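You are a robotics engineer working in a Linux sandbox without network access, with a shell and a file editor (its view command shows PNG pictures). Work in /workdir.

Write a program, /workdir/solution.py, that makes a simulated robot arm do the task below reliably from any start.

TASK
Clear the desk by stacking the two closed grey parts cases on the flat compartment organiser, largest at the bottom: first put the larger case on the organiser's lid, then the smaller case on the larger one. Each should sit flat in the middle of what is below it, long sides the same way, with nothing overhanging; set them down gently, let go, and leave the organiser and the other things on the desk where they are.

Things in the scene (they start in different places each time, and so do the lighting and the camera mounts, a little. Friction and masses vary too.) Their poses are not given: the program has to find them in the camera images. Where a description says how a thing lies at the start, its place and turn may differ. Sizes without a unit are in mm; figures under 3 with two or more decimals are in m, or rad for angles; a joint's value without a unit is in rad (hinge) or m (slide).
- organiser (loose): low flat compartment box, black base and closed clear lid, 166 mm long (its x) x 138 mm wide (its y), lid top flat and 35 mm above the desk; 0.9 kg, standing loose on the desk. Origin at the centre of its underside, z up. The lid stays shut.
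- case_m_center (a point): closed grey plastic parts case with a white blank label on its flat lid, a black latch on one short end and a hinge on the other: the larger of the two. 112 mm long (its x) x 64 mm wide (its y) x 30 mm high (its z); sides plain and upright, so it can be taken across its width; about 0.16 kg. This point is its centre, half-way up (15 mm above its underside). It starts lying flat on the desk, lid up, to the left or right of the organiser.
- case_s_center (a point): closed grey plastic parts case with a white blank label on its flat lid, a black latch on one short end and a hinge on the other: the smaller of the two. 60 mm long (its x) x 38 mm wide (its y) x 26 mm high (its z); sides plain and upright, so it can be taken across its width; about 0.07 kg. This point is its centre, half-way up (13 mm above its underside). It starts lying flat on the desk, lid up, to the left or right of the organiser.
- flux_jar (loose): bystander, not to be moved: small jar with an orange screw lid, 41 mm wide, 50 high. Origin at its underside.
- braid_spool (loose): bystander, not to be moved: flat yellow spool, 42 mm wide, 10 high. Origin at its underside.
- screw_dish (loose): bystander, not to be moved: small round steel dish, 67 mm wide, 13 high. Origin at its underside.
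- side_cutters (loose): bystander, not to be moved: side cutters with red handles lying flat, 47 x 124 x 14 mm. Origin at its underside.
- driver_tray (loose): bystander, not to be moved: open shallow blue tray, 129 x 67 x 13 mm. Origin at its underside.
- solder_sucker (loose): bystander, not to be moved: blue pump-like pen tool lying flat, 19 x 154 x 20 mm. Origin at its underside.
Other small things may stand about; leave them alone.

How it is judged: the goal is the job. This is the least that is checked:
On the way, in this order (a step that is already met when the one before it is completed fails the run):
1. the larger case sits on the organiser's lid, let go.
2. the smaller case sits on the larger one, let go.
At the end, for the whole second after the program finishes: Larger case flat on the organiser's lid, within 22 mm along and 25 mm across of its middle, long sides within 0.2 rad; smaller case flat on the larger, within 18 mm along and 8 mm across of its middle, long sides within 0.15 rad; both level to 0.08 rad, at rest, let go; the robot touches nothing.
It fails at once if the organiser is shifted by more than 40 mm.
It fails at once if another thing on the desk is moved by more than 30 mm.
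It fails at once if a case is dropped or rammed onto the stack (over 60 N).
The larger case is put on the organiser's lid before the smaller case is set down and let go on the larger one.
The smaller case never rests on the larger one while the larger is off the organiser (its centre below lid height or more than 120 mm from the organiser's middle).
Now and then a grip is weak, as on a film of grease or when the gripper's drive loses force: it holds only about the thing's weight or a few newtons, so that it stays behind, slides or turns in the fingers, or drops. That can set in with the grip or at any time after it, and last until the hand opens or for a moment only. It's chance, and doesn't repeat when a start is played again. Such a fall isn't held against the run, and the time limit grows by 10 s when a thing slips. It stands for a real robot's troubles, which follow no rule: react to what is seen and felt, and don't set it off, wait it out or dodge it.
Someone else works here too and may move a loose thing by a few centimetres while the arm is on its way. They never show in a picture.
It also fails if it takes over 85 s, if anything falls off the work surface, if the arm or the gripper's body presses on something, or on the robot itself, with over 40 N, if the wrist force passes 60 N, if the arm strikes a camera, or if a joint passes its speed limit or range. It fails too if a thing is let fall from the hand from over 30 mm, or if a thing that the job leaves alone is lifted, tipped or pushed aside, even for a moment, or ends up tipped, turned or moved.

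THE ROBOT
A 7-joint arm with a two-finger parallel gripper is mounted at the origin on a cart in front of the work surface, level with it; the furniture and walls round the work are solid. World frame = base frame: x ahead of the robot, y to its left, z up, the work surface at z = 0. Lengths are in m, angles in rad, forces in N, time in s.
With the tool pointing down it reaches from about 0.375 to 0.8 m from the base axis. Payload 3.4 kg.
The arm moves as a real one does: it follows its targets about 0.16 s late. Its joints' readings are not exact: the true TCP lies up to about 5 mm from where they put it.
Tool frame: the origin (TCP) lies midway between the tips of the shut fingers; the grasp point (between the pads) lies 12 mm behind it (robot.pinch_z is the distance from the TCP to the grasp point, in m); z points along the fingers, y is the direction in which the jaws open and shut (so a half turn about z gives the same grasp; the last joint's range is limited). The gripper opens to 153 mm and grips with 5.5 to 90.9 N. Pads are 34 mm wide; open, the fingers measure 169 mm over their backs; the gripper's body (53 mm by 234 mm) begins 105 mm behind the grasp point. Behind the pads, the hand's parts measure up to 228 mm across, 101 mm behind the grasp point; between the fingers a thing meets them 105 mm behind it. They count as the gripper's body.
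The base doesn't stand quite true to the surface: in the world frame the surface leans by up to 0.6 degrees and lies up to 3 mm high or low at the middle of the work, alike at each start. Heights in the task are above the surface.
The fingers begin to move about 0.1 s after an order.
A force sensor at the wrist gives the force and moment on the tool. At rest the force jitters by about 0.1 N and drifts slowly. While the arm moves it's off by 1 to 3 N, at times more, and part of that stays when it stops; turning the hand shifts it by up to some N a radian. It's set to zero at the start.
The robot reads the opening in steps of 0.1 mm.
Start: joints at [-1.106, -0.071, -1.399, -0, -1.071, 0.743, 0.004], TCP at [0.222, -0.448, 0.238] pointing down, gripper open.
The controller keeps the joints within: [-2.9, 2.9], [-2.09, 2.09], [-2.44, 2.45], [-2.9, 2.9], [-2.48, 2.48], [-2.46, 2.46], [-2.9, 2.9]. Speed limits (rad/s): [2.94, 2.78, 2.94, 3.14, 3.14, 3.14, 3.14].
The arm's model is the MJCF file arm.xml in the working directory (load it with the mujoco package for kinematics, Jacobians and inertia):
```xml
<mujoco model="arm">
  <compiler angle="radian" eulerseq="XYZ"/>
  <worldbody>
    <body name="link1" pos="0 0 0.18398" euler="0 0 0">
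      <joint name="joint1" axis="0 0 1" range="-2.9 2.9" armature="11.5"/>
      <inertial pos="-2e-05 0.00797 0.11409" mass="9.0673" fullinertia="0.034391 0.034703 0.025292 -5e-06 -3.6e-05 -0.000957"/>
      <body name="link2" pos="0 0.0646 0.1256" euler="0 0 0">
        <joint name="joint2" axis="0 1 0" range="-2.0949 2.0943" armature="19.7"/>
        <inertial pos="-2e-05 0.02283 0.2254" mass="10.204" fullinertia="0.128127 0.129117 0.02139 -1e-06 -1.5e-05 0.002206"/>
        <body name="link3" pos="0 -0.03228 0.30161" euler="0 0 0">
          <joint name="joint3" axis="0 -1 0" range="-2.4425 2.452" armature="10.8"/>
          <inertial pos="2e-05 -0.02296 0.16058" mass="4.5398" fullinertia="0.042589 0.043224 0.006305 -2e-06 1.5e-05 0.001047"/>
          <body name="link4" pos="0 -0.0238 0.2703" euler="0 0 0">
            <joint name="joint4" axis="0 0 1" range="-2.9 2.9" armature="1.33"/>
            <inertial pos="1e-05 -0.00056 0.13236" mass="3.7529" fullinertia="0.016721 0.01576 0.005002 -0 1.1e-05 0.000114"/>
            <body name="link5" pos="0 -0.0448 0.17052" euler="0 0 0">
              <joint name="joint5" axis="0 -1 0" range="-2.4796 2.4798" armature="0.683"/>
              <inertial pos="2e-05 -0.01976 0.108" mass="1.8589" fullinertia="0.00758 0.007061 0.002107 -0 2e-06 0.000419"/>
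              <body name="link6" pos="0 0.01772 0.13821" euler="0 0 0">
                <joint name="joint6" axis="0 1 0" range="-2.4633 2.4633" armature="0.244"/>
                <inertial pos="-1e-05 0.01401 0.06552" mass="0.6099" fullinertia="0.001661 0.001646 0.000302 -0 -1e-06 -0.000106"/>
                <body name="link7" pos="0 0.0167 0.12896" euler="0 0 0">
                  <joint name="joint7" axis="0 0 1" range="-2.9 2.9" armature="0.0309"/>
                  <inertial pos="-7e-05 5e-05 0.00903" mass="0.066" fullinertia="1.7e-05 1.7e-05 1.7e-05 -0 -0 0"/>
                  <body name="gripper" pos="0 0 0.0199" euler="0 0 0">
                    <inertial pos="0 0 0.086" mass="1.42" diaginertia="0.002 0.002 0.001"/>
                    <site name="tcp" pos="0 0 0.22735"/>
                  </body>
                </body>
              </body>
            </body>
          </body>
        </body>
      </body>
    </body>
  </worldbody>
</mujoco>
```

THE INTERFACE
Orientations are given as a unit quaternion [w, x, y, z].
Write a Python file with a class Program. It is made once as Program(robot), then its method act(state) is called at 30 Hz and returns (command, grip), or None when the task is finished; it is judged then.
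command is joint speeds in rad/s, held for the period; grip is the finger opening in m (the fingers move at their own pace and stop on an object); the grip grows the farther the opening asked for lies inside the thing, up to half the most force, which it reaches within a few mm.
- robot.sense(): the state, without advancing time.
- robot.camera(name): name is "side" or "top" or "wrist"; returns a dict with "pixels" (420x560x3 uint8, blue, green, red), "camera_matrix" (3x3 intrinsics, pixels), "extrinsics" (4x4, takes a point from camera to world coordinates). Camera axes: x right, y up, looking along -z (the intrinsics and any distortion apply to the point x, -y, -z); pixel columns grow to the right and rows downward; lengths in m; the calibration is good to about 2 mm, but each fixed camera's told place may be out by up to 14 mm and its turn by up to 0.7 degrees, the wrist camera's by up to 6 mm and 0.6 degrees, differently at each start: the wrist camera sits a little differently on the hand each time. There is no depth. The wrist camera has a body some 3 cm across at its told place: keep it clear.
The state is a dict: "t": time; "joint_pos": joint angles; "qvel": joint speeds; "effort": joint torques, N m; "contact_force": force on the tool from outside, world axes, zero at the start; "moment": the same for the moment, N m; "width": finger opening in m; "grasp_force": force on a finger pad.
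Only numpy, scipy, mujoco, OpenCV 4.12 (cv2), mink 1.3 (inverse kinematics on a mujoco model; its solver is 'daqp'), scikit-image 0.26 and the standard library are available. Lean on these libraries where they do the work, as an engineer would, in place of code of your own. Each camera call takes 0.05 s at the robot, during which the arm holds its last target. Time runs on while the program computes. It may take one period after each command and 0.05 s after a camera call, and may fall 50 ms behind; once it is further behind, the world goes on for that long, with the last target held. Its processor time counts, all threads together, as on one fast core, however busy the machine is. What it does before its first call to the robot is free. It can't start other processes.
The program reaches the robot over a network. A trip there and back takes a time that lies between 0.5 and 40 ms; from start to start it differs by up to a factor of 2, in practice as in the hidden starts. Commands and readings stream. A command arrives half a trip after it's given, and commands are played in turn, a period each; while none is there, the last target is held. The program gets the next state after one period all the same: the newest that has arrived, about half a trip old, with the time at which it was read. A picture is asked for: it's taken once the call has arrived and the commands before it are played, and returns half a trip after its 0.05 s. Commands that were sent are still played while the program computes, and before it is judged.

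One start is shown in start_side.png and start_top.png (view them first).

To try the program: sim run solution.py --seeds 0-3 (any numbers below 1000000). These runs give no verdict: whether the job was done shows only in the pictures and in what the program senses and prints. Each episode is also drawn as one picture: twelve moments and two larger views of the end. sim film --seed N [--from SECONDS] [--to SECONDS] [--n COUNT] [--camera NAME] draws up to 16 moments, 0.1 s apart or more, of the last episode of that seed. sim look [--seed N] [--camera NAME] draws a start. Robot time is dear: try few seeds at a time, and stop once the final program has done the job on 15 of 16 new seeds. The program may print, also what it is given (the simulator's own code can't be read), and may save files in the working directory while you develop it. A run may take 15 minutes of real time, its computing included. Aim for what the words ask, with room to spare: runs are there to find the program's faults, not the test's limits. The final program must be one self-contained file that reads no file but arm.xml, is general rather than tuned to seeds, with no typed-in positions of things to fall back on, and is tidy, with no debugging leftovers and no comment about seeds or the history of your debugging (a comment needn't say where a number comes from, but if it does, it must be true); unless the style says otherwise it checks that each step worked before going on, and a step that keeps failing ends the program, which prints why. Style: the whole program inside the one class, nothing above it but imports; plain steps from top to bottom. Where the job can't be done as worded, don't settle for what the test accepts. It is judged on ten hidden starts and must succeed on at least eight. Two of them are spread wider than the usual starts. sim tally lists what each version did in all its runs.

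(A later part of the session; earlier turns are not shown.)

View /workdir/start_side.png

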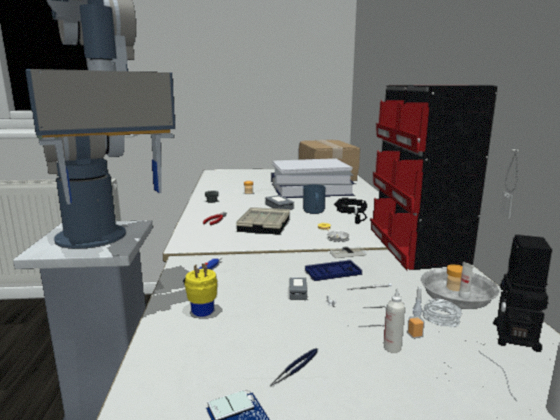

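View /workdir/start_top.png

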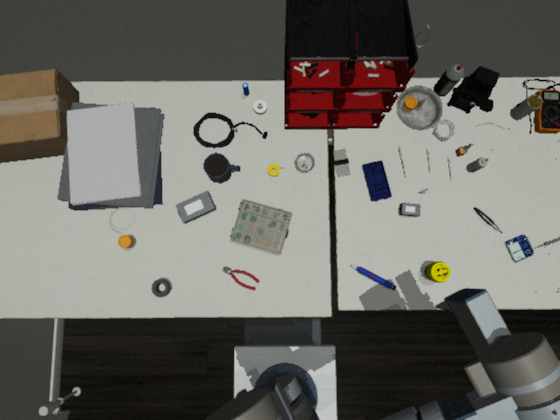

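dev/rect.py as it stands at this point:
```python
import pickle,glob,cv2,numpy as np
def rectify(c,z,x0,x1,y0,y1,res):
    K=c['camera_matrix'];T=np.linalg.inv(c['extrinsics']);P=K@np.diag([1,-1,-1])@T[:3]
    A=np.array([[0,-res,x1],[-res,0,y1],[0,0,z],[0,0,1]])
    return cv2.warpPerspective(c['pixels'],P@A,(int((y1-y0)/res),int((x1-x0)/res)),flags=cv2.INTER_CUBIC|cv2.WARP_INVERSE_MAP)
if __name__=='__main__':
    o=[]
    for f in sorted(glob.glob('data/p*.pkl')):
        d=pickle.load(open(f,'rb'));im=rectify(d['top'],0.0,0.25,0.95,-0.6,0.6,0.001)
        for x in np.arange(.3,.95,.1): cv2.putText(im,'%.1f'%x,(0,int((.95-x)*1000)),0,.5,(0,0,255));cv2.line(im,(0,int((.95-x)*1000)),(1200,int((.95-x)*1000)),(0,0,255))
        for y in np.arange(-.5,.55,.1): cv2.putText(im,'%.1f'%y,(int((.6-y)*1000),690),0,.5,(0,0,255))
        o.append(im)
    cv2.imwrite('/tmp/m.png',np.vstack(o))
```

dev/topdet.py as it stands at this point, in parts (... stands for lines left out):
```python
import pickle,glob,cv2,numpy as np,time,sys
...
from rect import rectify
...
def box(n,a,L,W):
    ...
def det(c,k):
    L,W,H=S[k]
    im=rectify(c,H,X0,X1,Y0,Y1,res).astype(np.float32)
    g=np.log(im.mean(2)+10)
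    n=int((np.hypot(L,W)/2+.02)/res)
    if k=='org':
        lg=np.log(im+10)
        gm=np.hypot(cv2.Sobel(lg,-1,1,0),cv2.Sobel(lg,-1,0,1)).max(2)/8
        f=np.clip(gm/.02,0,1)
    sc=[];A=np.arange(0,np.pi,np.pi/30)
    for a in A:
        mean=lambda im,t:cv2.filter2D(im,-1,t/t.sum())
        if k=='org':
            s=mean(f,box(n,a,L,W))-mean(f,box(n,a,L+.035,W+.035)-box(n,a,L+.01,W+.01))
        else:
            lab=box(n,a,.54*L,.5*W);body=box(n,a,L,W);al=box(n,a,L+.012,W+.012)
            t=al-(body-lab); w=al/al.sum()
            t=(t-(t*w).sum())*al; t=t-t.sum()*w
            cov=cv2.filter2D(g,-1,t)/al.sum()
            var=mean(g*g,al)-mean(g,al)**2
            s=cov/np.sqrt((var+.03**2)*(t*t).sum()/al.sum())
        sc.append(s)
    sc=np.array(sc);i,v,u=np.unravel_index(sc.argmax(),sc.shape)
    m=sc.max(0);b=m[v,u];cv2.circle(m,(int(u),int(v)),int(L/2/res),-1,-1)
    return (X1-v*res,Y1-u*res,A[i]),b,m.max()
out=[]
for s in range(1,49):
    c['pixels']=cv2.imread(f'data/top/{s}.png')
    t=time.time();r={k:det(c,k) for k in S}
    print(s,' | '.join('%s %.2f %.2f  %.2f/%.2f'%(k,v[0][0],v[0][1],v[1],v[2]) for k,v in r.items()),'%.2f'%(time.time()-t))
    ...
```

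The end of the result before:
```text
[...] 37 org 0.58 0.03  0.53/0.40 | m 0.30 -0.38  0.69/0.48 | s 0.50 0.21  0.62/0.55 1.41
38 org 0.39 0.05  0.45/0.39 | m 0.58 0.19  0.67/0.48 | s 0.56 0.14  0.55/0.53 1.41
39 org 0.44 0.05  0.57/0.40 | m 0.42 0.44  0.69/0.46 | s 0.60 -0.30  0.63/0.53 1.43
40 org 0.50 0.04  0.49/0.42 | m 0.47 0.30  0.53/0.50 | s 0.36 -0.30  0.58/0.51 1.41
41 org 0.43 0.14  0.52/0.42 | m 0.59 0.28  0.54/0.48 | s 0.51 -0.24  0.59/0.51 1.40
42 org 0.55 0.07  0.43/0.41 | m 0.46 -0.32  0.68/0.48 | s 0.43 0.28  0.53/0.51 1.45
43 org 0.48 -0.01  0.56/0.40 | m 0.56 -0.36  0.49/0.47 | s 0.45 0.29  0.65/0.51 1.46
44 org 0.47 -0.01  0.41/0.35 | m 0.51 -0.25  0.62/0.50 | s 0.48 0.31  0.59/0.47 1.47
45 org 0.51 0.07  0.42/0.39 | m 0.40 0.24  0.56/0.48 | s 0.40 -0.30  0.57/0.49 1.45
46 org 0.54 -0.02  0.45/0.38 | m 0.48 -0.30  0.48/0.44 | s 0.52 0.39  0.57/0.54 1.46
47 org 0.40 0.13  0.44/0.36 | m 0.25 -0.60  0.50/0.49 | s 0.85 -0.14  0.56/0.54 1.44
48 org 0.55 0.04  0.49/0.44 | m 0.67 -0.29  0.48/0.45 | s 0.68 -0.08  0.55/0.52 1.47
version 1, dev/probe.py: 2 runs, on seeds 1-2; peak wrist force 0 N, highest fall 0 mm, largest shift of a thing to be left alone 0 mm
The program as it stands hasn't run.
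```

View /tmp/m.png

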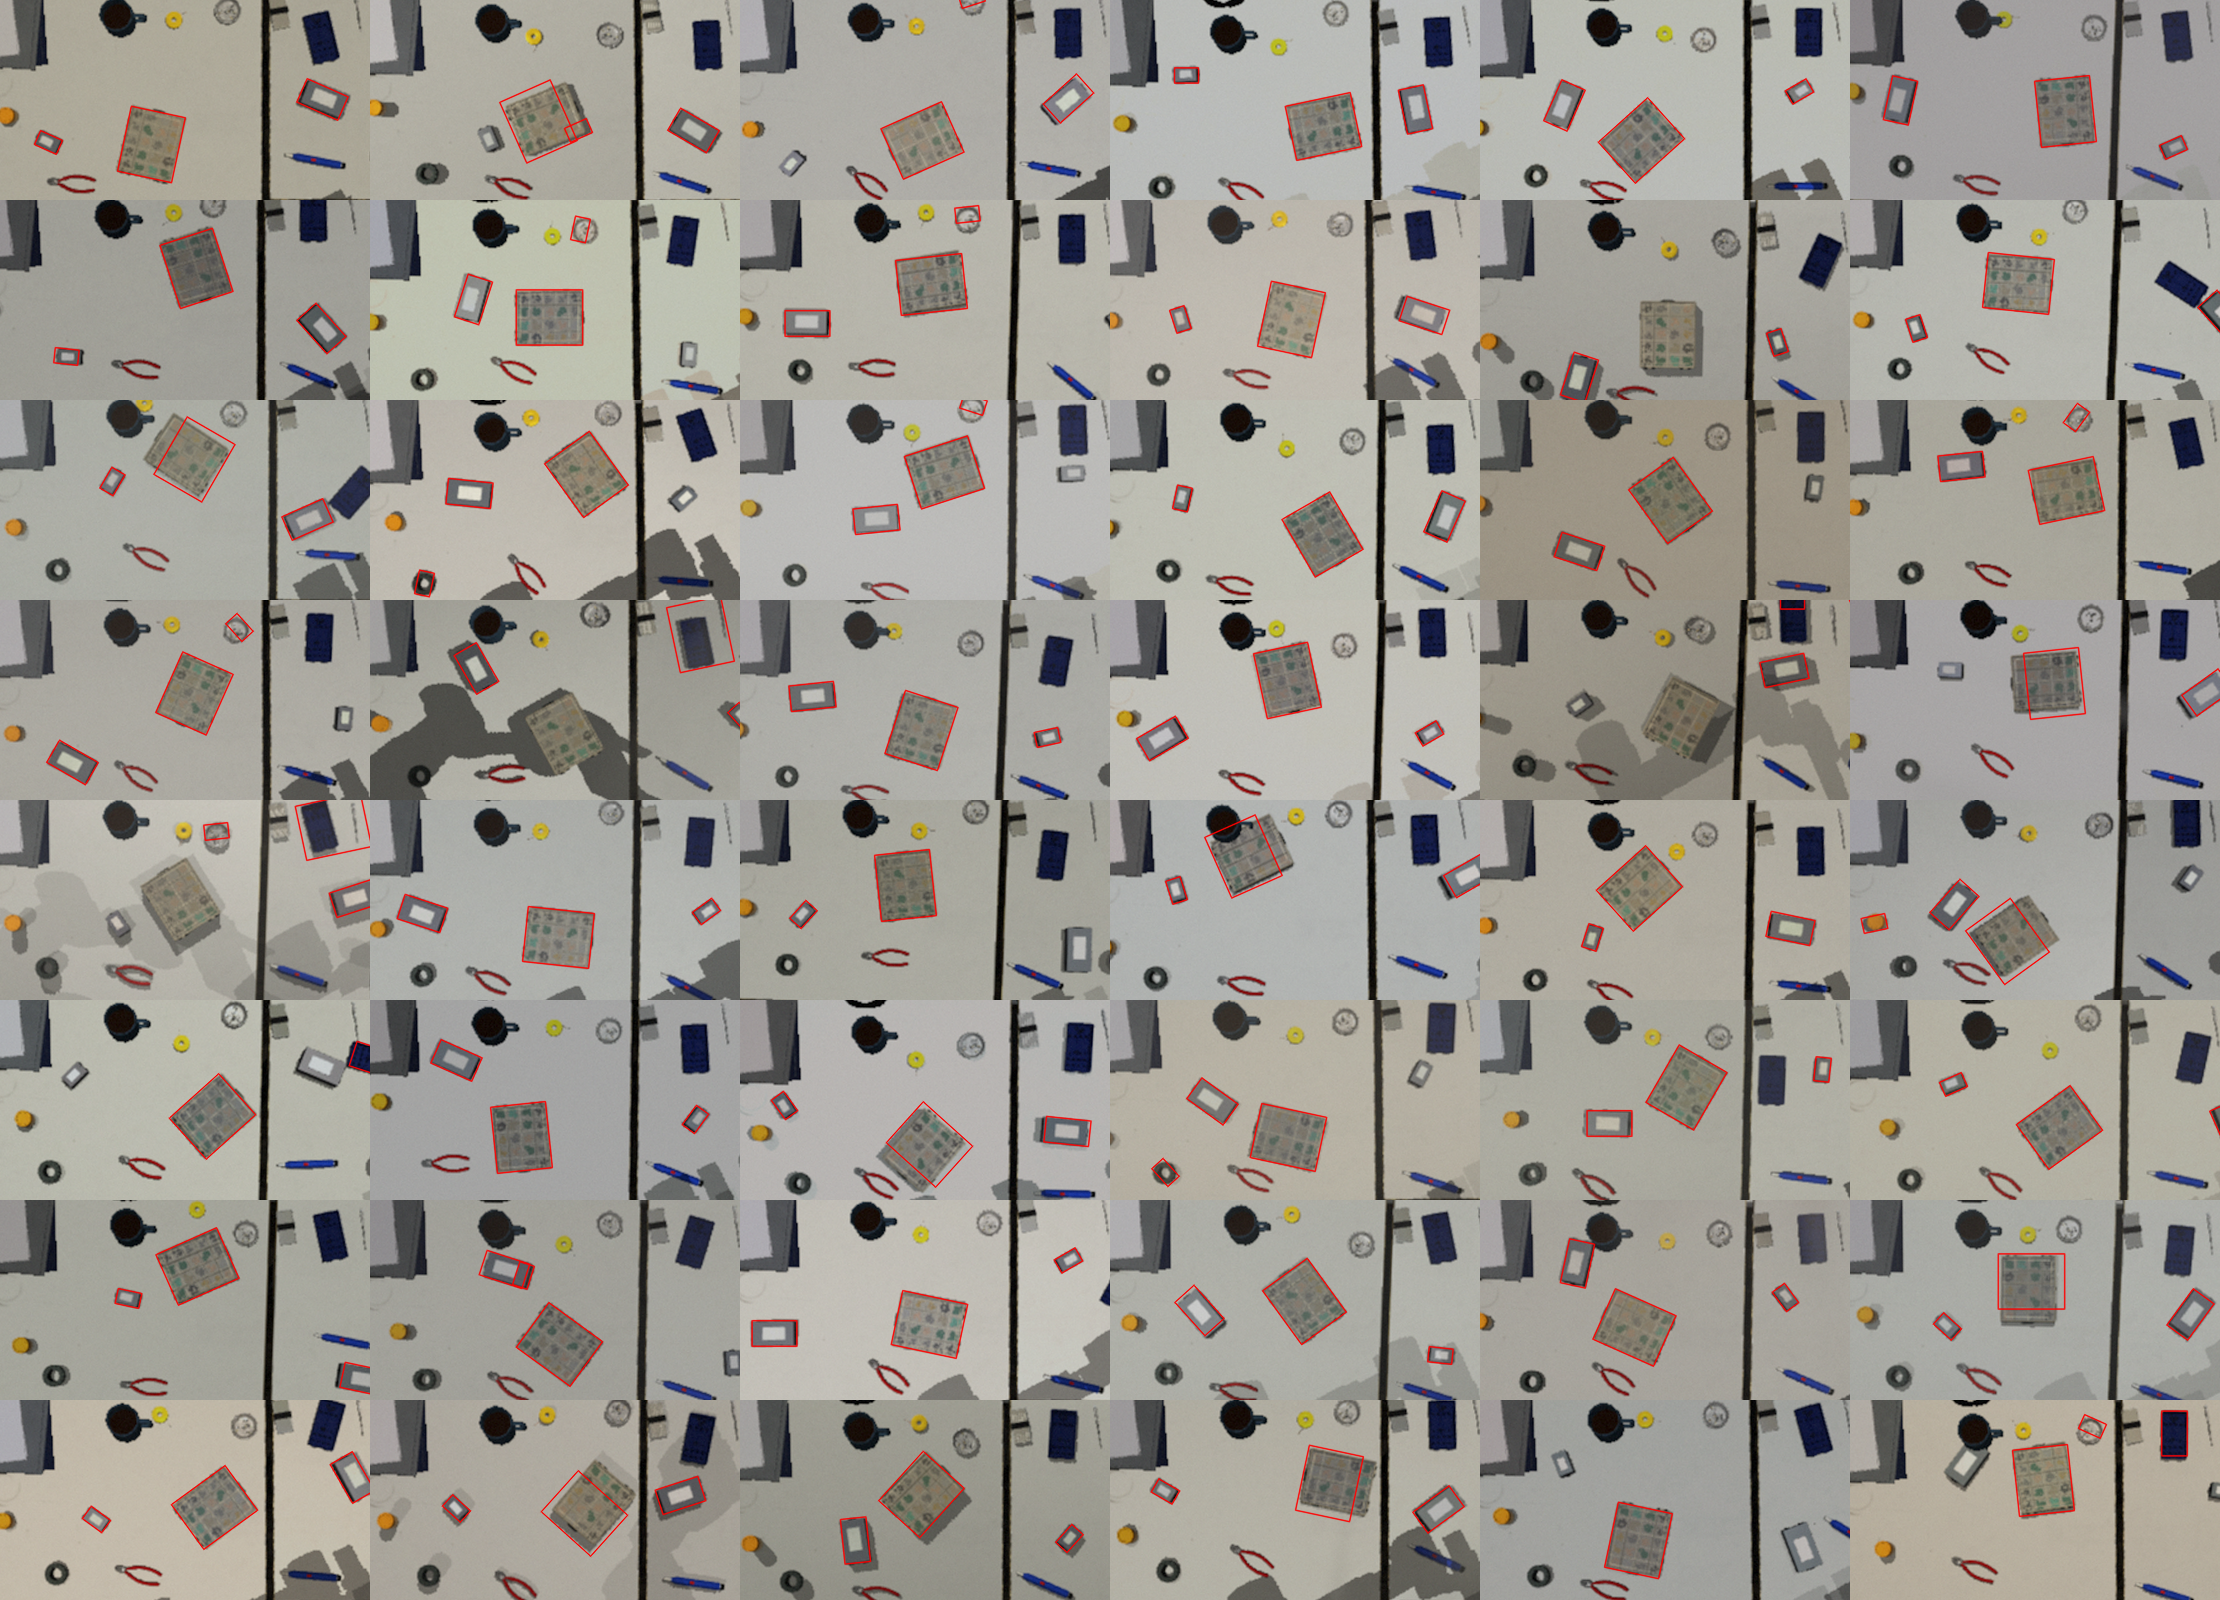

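```bash
cd /workdir; cat > dev/probe2.py <<'E'
import numpy as np, pickle, time, mujoco, mink
class Program:
    DT=1/30
    def __init__(s, robot):
        s.robot=robot
        s.model=mujoco.MjModel.from_xml_path('arm.xml')
        s.plan=mink.Configuration(s.model); s.meas=mink.Configuration(s.model)
        s.task=mink.FrameTask('tcp','site',position_cost=1.,orientation_cost=.3)
        s.post=mink.PostureTask(s.model,cost=1e-3*np.array([1,1,1,10,1,3,.01]))
        s.script=s.run(); s.grip=.153; s.log=[]; s.pics=[]
    def act(s,st):
        s.state=st
        v=next(s.script,None)
        s.log.append((st,s.plan.q.copy()))
        return None if v is None else (v,s.grip)
    def pose(s,c):
        T=c.get_transform_frame_to_world('tcp','site').as_matrix()
        return np.r_[T[:3,3],np.arctan2(T[1,0],T[0,0])]
    def step(s,p):
        c,n=np.cos(p[3]),np.sin(p[3])
        R=np.array([[c,n,0],[n,-c,0],[0,0,-1]])
        s.task.set_target(mink.SE3.from_rotation_and_translation(mink.SO3.from_matrix(R),p[:3]))
        v=mink.solve_ik(s.plan,[s.task,s.post],s.DT,'daqp',1e-6)
        s.plan.integrate_inplace(v,s.DT); s.p=p
        return v
    def move(s,g,T=None):
        g=np.array(g,float);a=s.p.copy()
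        T=max(.5,np.linalg.norm((g-a)[:3])/.25,abs(g[3]-a[3])/1.)
        n=int(T*30)
        for i in range(1,n+1):
            u=i/n;yield s.step(a+(g-a)*u**3*(10-15*u+6*u*u))
        for i in range(12): yield s.step(g)
    def snap(s,names=('wrist',)):
        for n in names:
            c=s.robot.camera(n);c['name']=n;c['st']=s.state;c['p']=s.p.copy();s.pics.append(c)
        s.meas.update(s.state['joint_pos'])
        print('%.2f'%s.state['t'],s.p.round(4),(s.pose(s.meas)-s.p).round(4),s.state['joint_pos'].round(2),s.state['contact_force'].round(1),s.state['width'])
    def run(s):
        s.plan.update(s.state['joint_pos']);s.post.set_target(s.plan.q);s.p=s.pose(s.plan)
        s.snap(('top','side','wrist'))
        pi=np.pi
        for g in [(.42,-.25,.25,pi-.4),(.45,-.28,.13,pi-.4),(.45,0.1,.13,pi),(.45,0.1,.13,pi+1.3),(.45,0.1,.35,pi),(.43,.27,.13,pi+.5)]:
            yield from s.move(g); s.snap()
        s.grip=.06
        yield from s.move(s.p); s.snap(('wrist','top','side'))
        s.grip=0
        yield from s.move(s.p); s.snap()
        pickle.dump((s.pics,s.log),open(f'data/q{time.time_ns()}.pkl','wb'))
E
sim run dev/probe2.py --seeds 2; python -c "
import pickle,glob,cv2,numpy as np
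p,l=pickle.load(open(sorted(glob.glob('data/q*'))[-1],'rb'))
o=[c['pixels'] for c in p[3:]]
o=[cv2.resize(i,None,fx=1.2,fy=1.2) for i in o[:9]]
cv2.imwrite('/tmp/m.png',np.vstack([np.hstack(o[i*3:i*3+3]) for i in range(3)]))"
```

View /tmp/m.png

```text
seed 2: ran (12.91 s)
  peaks (forces smoothed over 0.04 s; joint_speed as a share of its limit): {'wrist_N': 3.54, 'joint_speed': 0.58}; upsets: ['case_m was moved 19 mm at 2.1 s']
  printed:
    0.00 [ 0.2223 -0.4477  0.2383  2.0317] [0. 0. 0. 0.] [-1.11 -0.07 -1.4   0.   -1.07  0.74  0.  ] [0. 0. 0.] 0.15284999999999999
    1.66 [ 0.42   -0.25    0.25    2.7416] [-0.0009 -0.0008  0.0001 -0.0024] [-0.54 -0.1  -1.4  -0.   -1.1   0.74 -0.13] [-0.1 -0.  -0.1] 0.15284999999999999
    2.61 [ 0.45   -0.28    0.13    2.7416] [ 0.0021 -0.0013  0.0039  0.0001] [-0.55 -0.   -1.57 -0.   -0.86  0.71 -0.15] [0.1 0.1 0.1] 0.15284999999999999
    4.56 [0.45   0.1    0.13   3.1416] [ 0.     -0.0006  0.0001 -0.0016] [ 0.22 -0.23 -1.78  0.   -0.9   0.69  0.22] [0.1 0.2 0.1] 0.15284999999999999
    6.28 [0.45   0.1    0.13   4.4416] [ 2.0000e-04 -1.0000e-04  2.0000e-04 -6.2836e+00] [ 0.22 -0.23 -1.78 -0.   -0.9   0.69 -1.08] [-0.2  0.2 -0.1] 0.15284999999999999
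    8.00 [0.45   0.1    0.35   3.1416] [-4.0000e-04 -1.0000e-04 -8.0000e-04 -6.2829e+00] [ 0.22 -0.08 -1.15 -0.   -1.28  0.79  0.22] [0.1 0.1 0.1] 0.15284999999999999
    9.55 [0.43   0.27   0.13   3.6416] [ 1.4000e-03 -1.0000e-04  1.9000e-03 -6.2844e+00] [ 0.56 -0.08 -1.64 -0.   -0.87  0.7   0.06] [-0.   0.2 -0.1] 0.15284999999999999
    10.50 [0.43   0.27   0.13   3.6416] [ 2.0000e-04 -0.0000e+00  2.0000e-04 -6.2833e+00] [ 0.56 -0.07 -1.64 -0.   -0.87  0.7   0.06] [-0.1  0.2 -0. ] 0.06
    11.56 [0.43   0.27   0.13   3.6416] [ 1.0000e-04  0.0000e+00  2.0000e-04 -6.2831e+00] [ 0.56 -0.07 -1.64 -0.   -0.87  0.7   0.06] [-0.1  0.2 -0.1] 0.00045
seed 2 drawn, picture: /workdir/pics/film_3_2.png
1 run
```

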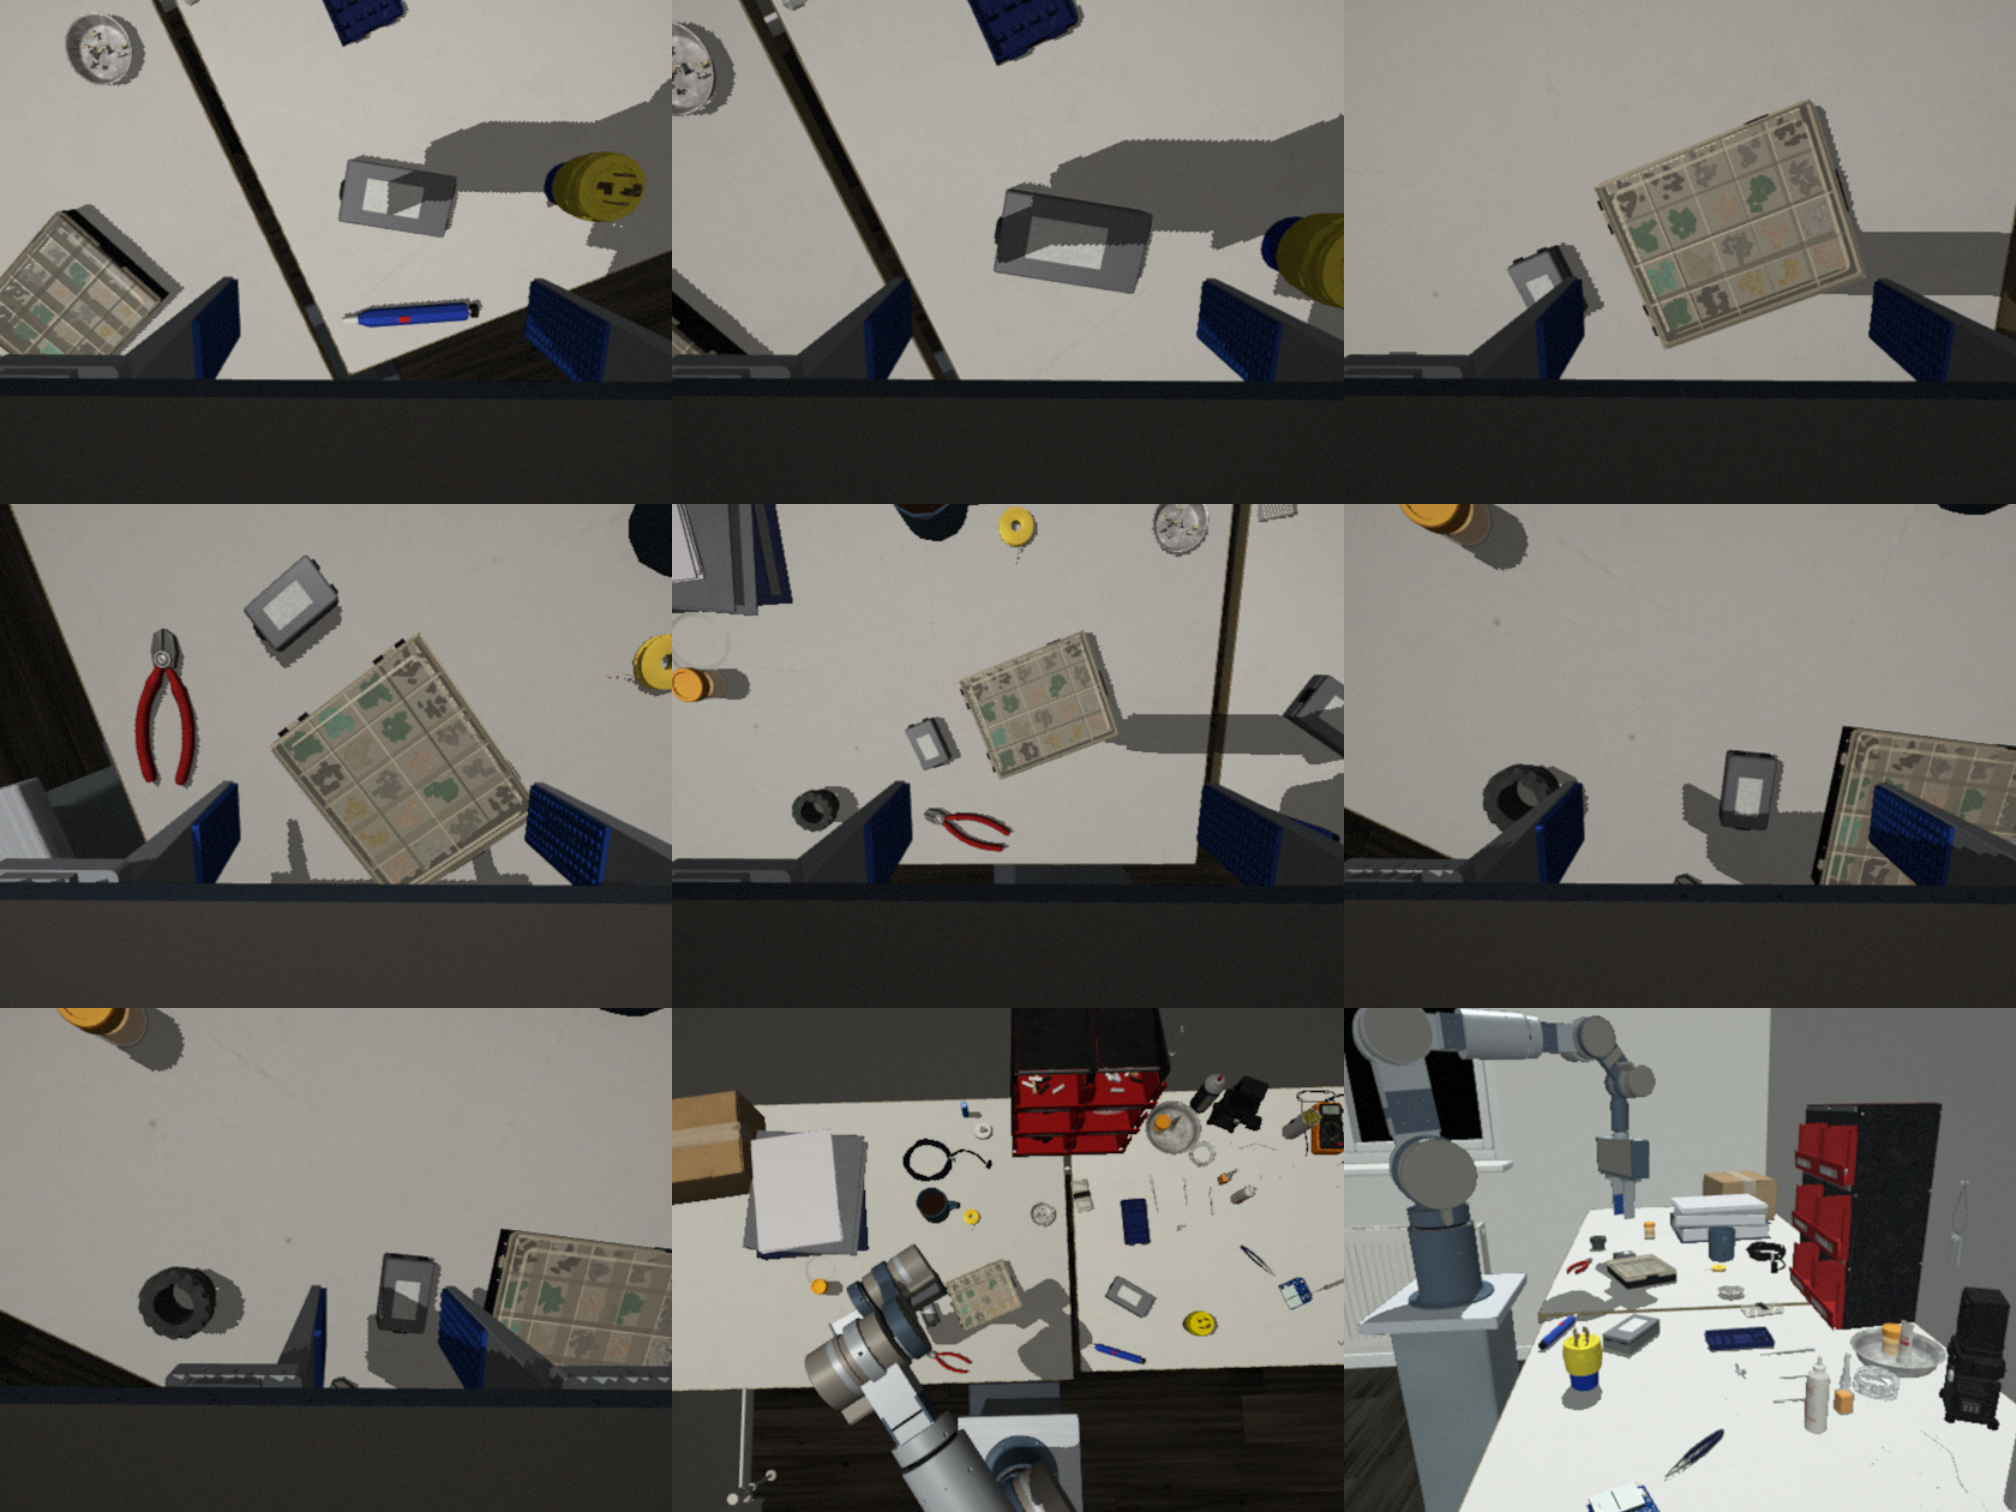

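```bash
cd /workdir; python -c "
import pickle,glob,cv2,numpy as np,sys
sys.path.insert(0,'dev')
from rect import rectify
p,l=pickle.load(open(sorted(glob.glob('data/q*'))[-1],'rb'))
o=[]
for i,z,x,y in [(3,.03,.47,-.27),(4,.03,.47,-.27),(6,.026,.42,.24),(8,.026,.42,.24),(5,.035,.47,.09),(6,.035,.47,.09)]:
    h=.12 if z==.035 else .09
    im=rectify(p[i],z,x-h,x+h,y-h,y+h,2*h/600)
    o.append(cv2.resize(im,(600,600)))
cv2.imwrite('/tmp/m.png',np.vstack([np.hstack(o[i*3:i*3+3]) for i in range(2)]))
for c in p: print(c['name'],c['extrinsics'][:3,3])
t=np.array([s['t'] for s,q in l]);print(np.round(np.diff(t),3)[:100])
"
```

View /tmp/m.png

```text
top [0.38385732 0.03014585 1.37991997]
side [ 0.49312027 -1.23089753  0.45279445]
wrist [ 0.2734286  -0.49995904  0.44507096]
wrist [ 0.49174599 -0.25716767  0.45692211]
wrist [ 0.52366799 -0.28674512  0.34114806]
wrist [0.51939437 0.12174493 0.33697954]
wrist [0.44689553 0.1728259  0.33699949]
wrist [0.51920725 0.12251345 0.55595918]
wrist [0.48090765 0.32263457 0.33885598]
wrist [0.4801486  0.32306134 0.33703949]
top [0.38385732 0.03014585 1.37991997]
side [ 0.49312027 -1.23089753  0.45279445]
wrist [0.48014389 0.32306286 0.33702711]
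[0.192 0.033 0.033 0.033 0.033 0.033 0.033 0.033 0.033 0.033 0.033 0.033
 0.033 0.033 0.033 0.033 0.033 0.033 0.033 0.033 0.033 0.033 0.033 0.033
 0.033 0.033 0.033 0.033 0.033 0.033 0.033 0.033 0.033 0.033 0.033 0.033
 0.033 0.033 0.033 0.033 0.033 0.033 0.033 0.033 0.033 0.083 0.033 0.033
 0.033 0.033 0.033 0.033 0.033 0.033 0.033 0.033 0.033 0.033 0.033 0.033
 0.033 0.033 0.033 0.033 0.033 0.033 0.033 0.033 0.033 0.033 0.033 0.033
 0.083 0.033 0.033 0.033 0.033 0.033 0.033 0.033 0.033 0.033 0.033 0.033
 0.033 0.033 0.033 0.033 0.033 0.033 0.033 0.033 0.033 0.033 0.033 0.033
 0.033 0.033 0.033 0.033]
```

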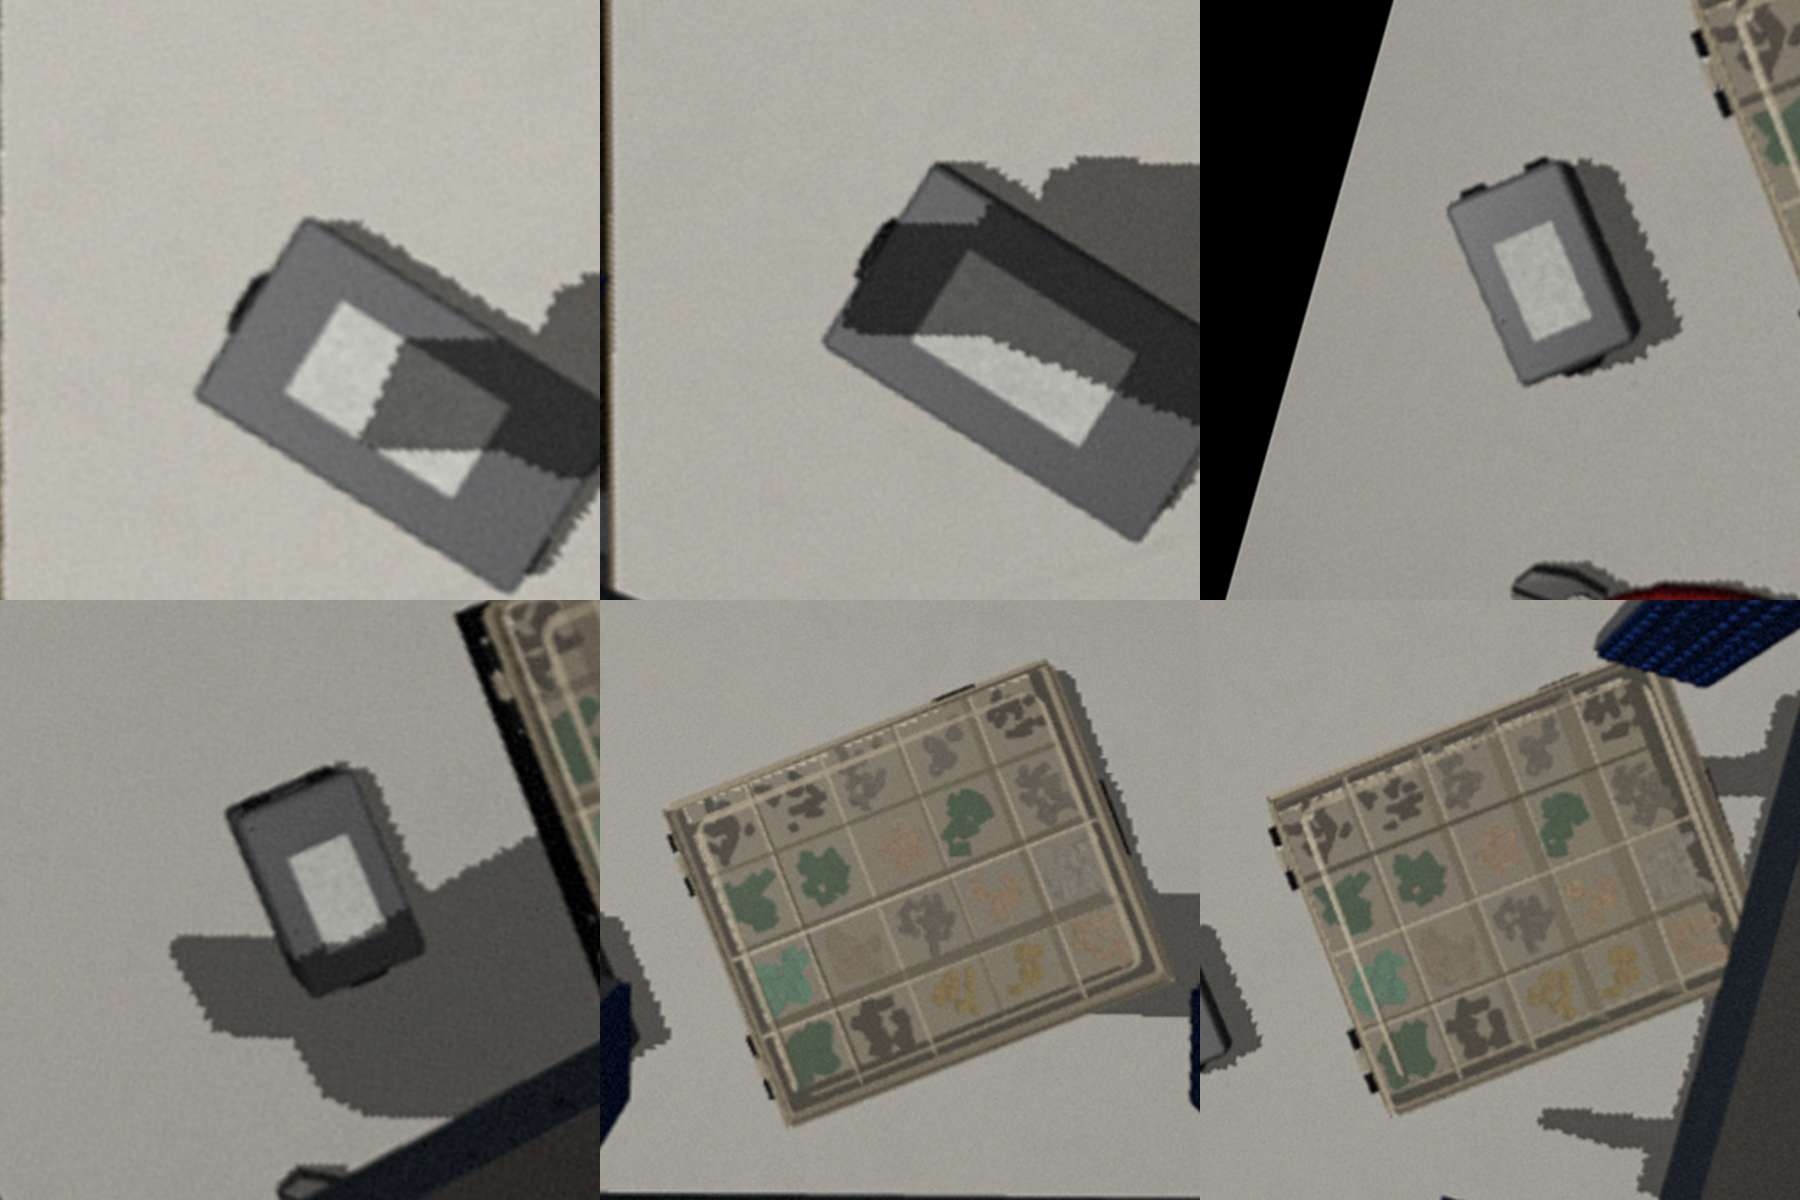

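```bash
cd /workdir; for s in $(seq 49 120); do p=$(sim look --seed $s --camera top | awk '{print $2}'); mv $p data/top/$s.png; done
python - <<'E'
import pickle,glob,cv2,numpy as np,sys
sys.path.insert(0,'dev')
from rect import rectify
c=pickle.load(open(sorted(glob.glob('data/p*.pkl'))[0],'rb'))['top']
o=[]
for s in [2,7,20,23,25,3,40,48]:
    im=cv2.imread(f'data/top/{s}.png')[130:320,130:460]
    lg=np.log(cv2.GaussianBlur(im.astype(np.float32),(0,0),.7)+8)
    w=lg[...,2]-lg[...,0]; w-=np.median(w)
    g=lg.mean(2)
    gm=np.hypot(cv2.Sobel(lg,-1,1,0),cv2.Sobel(lg,-1,0,1)).mean(2)/8
    tx=cv2.medianBlur(np.uint8(np.clip(gm*5000,0,255)),7)
    r=[im,cv2.cvtColor(np.uint8(np.clip(w*600+128,0,255)),8),cv2.cvtColor(tx,8)]
    o.append(np.hstack(r))
cv2.imwrite('/tmp/m.png',np.hstack([np.vstack(o[:4]),np.vstack(o[4:])]))
p,l=pickle.load(open(sorted(glob.glob('data/q*'))[-1],'rb'))
o=[]
for i in [3,5,8]:
    im=p[i]['pixels']
    lg=np.log(cv2.GaussianBlur(im.astype(np.float32),(0,0),1)+8)
    w=lg[...,2]-lg[...,0]; w-=np.median(w)
    gm=np.hypot(cv2.Sobel(lg,-1,1,0),cv2.Sobel(lg,-1,0,1)).mean(2)/8
    tx=cv2.medianBlur(np.uint8(np.clip(gm*5000,0,255)),13)
    o.append(np.hstack([im,cv2.cvtColor(np.uint8(np.clip(w*600+128,0,255)),8),cv2.cvtColor(tx,8)]))
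cv2.imwrite('/tmp/n.png',np.vstack(o))
E
```

View /tmp/m.png

View /tmp/n.png

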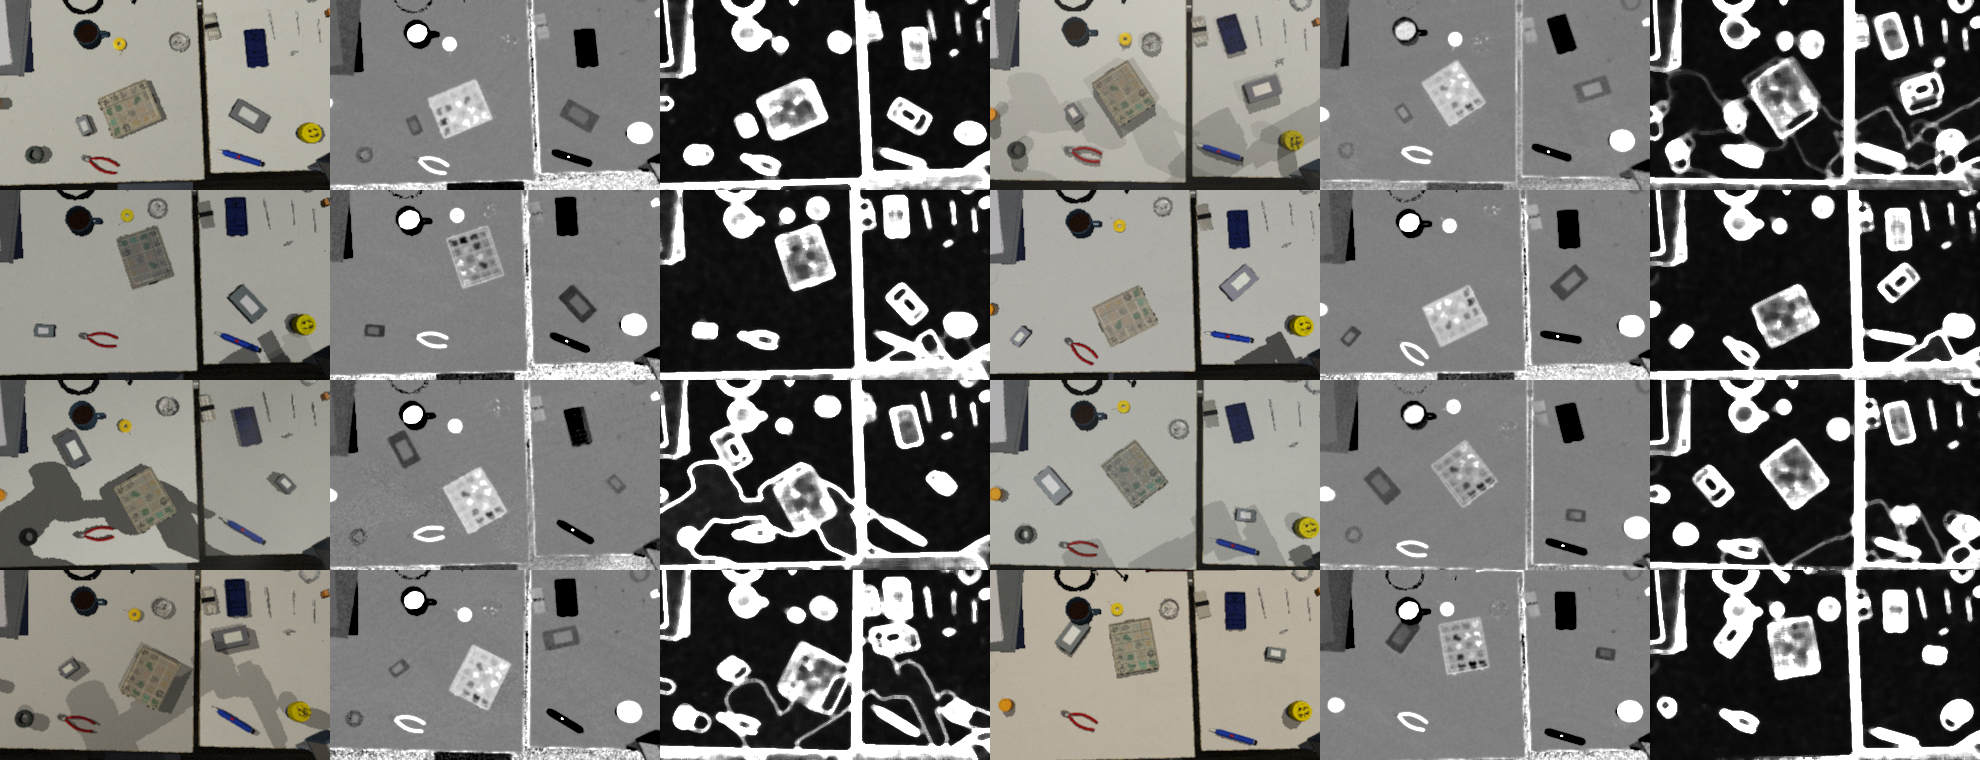

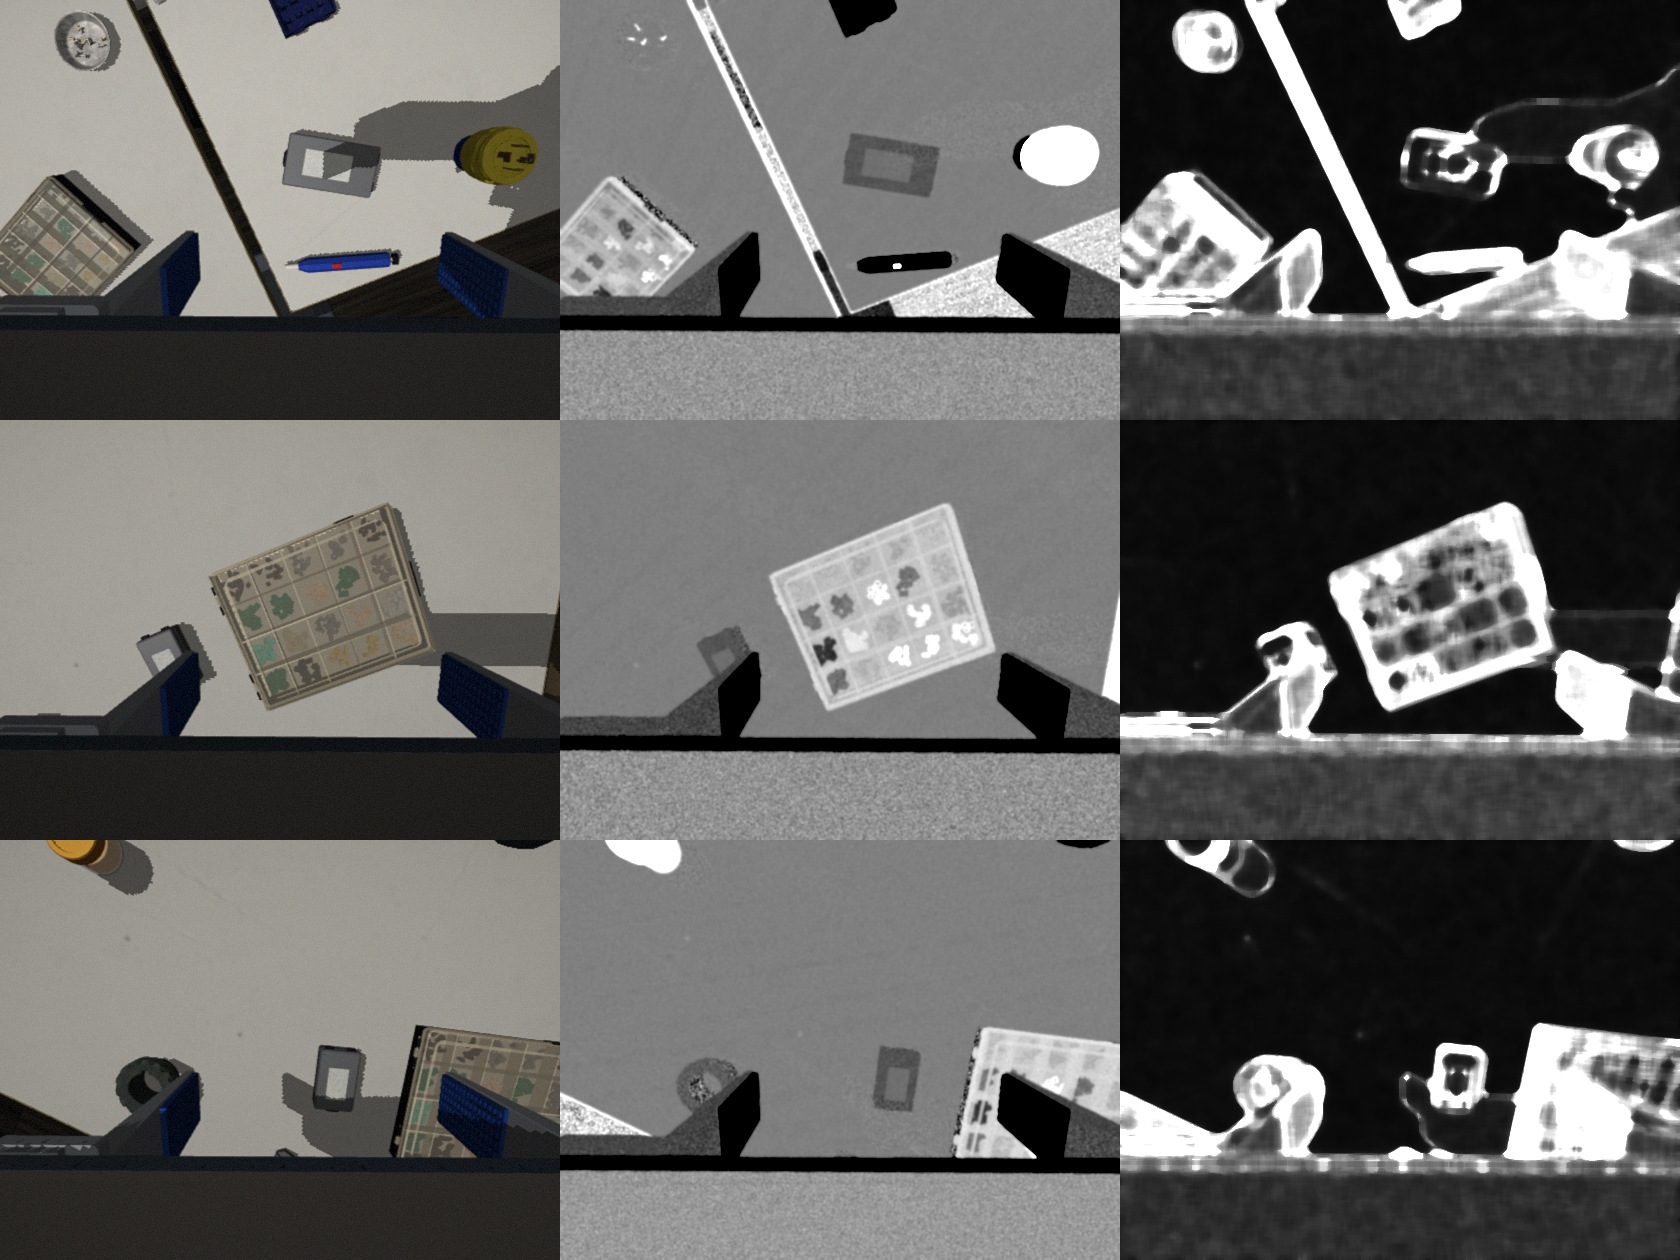

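```bash
cd /workdir; cat > dev/topdet.py <<'E'
import pickle,glob,cv2,numpy as np,time,sys
sys.path.insert(0,'dev')
from rect import rectify
c=pickle.load(open(sorted(glob.glob('data/p*.pkl'))[0],'rb'))['top']
S={'org':(.166,.138,.035),'m':(.112,.064,.03),'s':(.06,.038,.026)}
LAB={'m':(.0585,.032,.0035),'s':(.033,.018,.002)}
res=.0025;X0,X1,Y0,Y1=.2,.85,-.6,.65
def det(c,k):
    L,W,H=S[k]
    P=c['camera_matrix']@np.diag([1,-1,-1])@np.linalg.inv(c['extrinsics'])[:3]
    im=c['pixels'].astype(np.float32)+2
    light=np.log(im.mean(2)); warm=np.log(im[...,2]/im[...,0]); warm=cv2.GaussianBlur(warm,(0,0),.6); warm-=np.median(warm[light>np.median(light)])
    band=lambda v,a,b,c,d: np.interp(v,[a,b,c,d],[0,1,1,0]).astype(np.float32)
    tint=band(warm,.02,.08,.3,.45) if k=='org' else band(-warm,.01,.05,.2,.35)
    F=np.dstack([light,tint]);n=240
    out=[]
    for a in np.arange(0,np.pi,np.pi/30):
        cs,sn=np.cos(a),np.sin(a)
        A=np.array([[cs*res,-sn*res,.5-n*res*(cs-sn)],[sn*res,cs*res,0-n*res*(cs+sn)],[0,0,H],[0,0,1]])
        f=cv2.warpPerspective(F,P@A,(2*n+1,2*n+1),flags=cv2.INTER_LINEAR|cv2.WARP_INVERSE_MAP)
        li,ti=cv2.split(f)
        odd=lambda v:int(v/res/2)*2+1
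        def box(im,l,w): return cv2.boxFilter(im,-1,(odd(l),odd(w)),normalize=False),odd(l)*odd(w)
        b,nb=box(ti,L,W);o,no=box(ti,L+.02,W+.02)
        if k=='org':
            s=b/nb-(o-b)/(no-nb)
        else:
            l,w,_=LAB[k];i,ni=box(ti,l,w)
            s=(b-i)/(nb-ni)-.5*(o-b)/(no-nb)-.5*i/ni
            gx=cv2.blur(np.clip(cv2.Sobel(li,-1,1,0)/4/.25,-1,1),(1,odd(w*.9)))
            gy=cv2.blur(np.clip(cv2.Sobel(li,-1,0,1)/4/.25,-1,1),(odd(l*.9),1))
            p,q=round(l/2/res),round(w/2/res)
            e=np.array([np.roll(gx,p,1),-np.roll(gx,-p,1),np.roll(gy,q,0),-np.roll(gy,-q,0)])
            s=.5*s+.25*e.mean(0)+.25*e.min(0)
        for _ in range(2):
            _,m,_,(u,v)=cv2.minMaxLoc(s);x,y=(A@[u,v,1])[:2];out.append((m,x,y,a));cv2.circle(s,(u,v),int(L/2/res),-1,-1)
    out=[o for o in sorted(out,reverse=True) if .3<np.hypot(o[1],o[2])<.85 and o[1]>.2]
    b=out[0];sec=[o for o in out if np.hypot(o[1]-b[1],o[2]-b[2])>L/2]
    return b[1:],b[0],sec[0][0] if sec else 0
out=[];R={}
cv2.setNumThreads(1)
for s in range(1,121):
    c['pixels']=cv2.imread(f'data/top/{s}.png')
    t=time.time();r={k:det(c,k) for k in S};R[s]=r
    if min(v[1]-v[2] for v in r.values())<.2: print(s,' | '.join('%s %.2f %.2f  %.2f/%.2f'%(k,v[0][0],v[0][1],v[1],v[2]) for k,v in r.items()),'%.2f'%(time.time()-t))
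    im=rectify(c,.03,X0,X1,Y0,Y1,res)
    for k,((x,y,a),_,_) in r.items():
        L,W,_=S[k];p=np.array([[1,1],[1,-1],[-1,-1],[-1,1]])*[L/2,W/2]@np.array([[np.cos(a),np.sin(a)],[-np.sin(a),np.cos(a)]])+[x,y]
        cv2.polylines(im,[np.int32(np.c_[(Y1-p[:,1])/res,(X1-p[:,0])/res]*16)],True,(0,0,255),1,cv2.LINE_AA,4)
    im=im[40:250,40:470].copy();cv2.putText(im,str(s),(5,200),0,.6,(255,0,0),2);out.append(im)
for j in range(3): cv2.imwrite(f'/tmp/m{j}.png',np.vstack([np.hstack(out[j*40+i*5:j*40+i*5+5]) for i in range(8)]))
for k in S:
    a=np.array([[*r[k][0],r[k][1],r[k][2],np.hypot(*r[k][0][:2])] for r in R.values()]);print(k,a.min(0).round(2),a.max(0).round(2))
pickle.dump(R,open('data/R.pkl','wb'))
E
python dev/topdet.py
```

View /tmp/m0.png

View /tmp/m1.png

View /tmp/m2.png

```text
5 org 0.40 0.12  0.47/0.00 | m 0.49 0.32  0.42/0.29 | s 0.31 0.38  0.42/0.39 0.62
7 org 0.23 -0.72  0.37/0.32 | m 0.43 -0.28  0.70/0.30 | s 0.36 0.36  0.71/0.47 0.56
Traceback (most recent call last):
  File "/workdir/dev/topdet.py", line 44, in <module>
    t=time.time();r={k:det(c,k) for k in S};R[s]=r
                       ~~~^^^^^
  File "/workdir/dev/topdet.py", line 38, in det
    b=out[0];sec=[o for o in out if np.hypot(o[1]-b[1],o[2]-b[2])>L/2]
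      ~~~^^^
IndexError: list index out of range
```

```text
The path /tmp/m0.png does not exist. Please provide a valid path.
```

```text
The path /tmp/m1.png does not exist. Please provide a valid path.
```

```text
The path /tmp/m2.png does not exist. Please provide a valid path.
```

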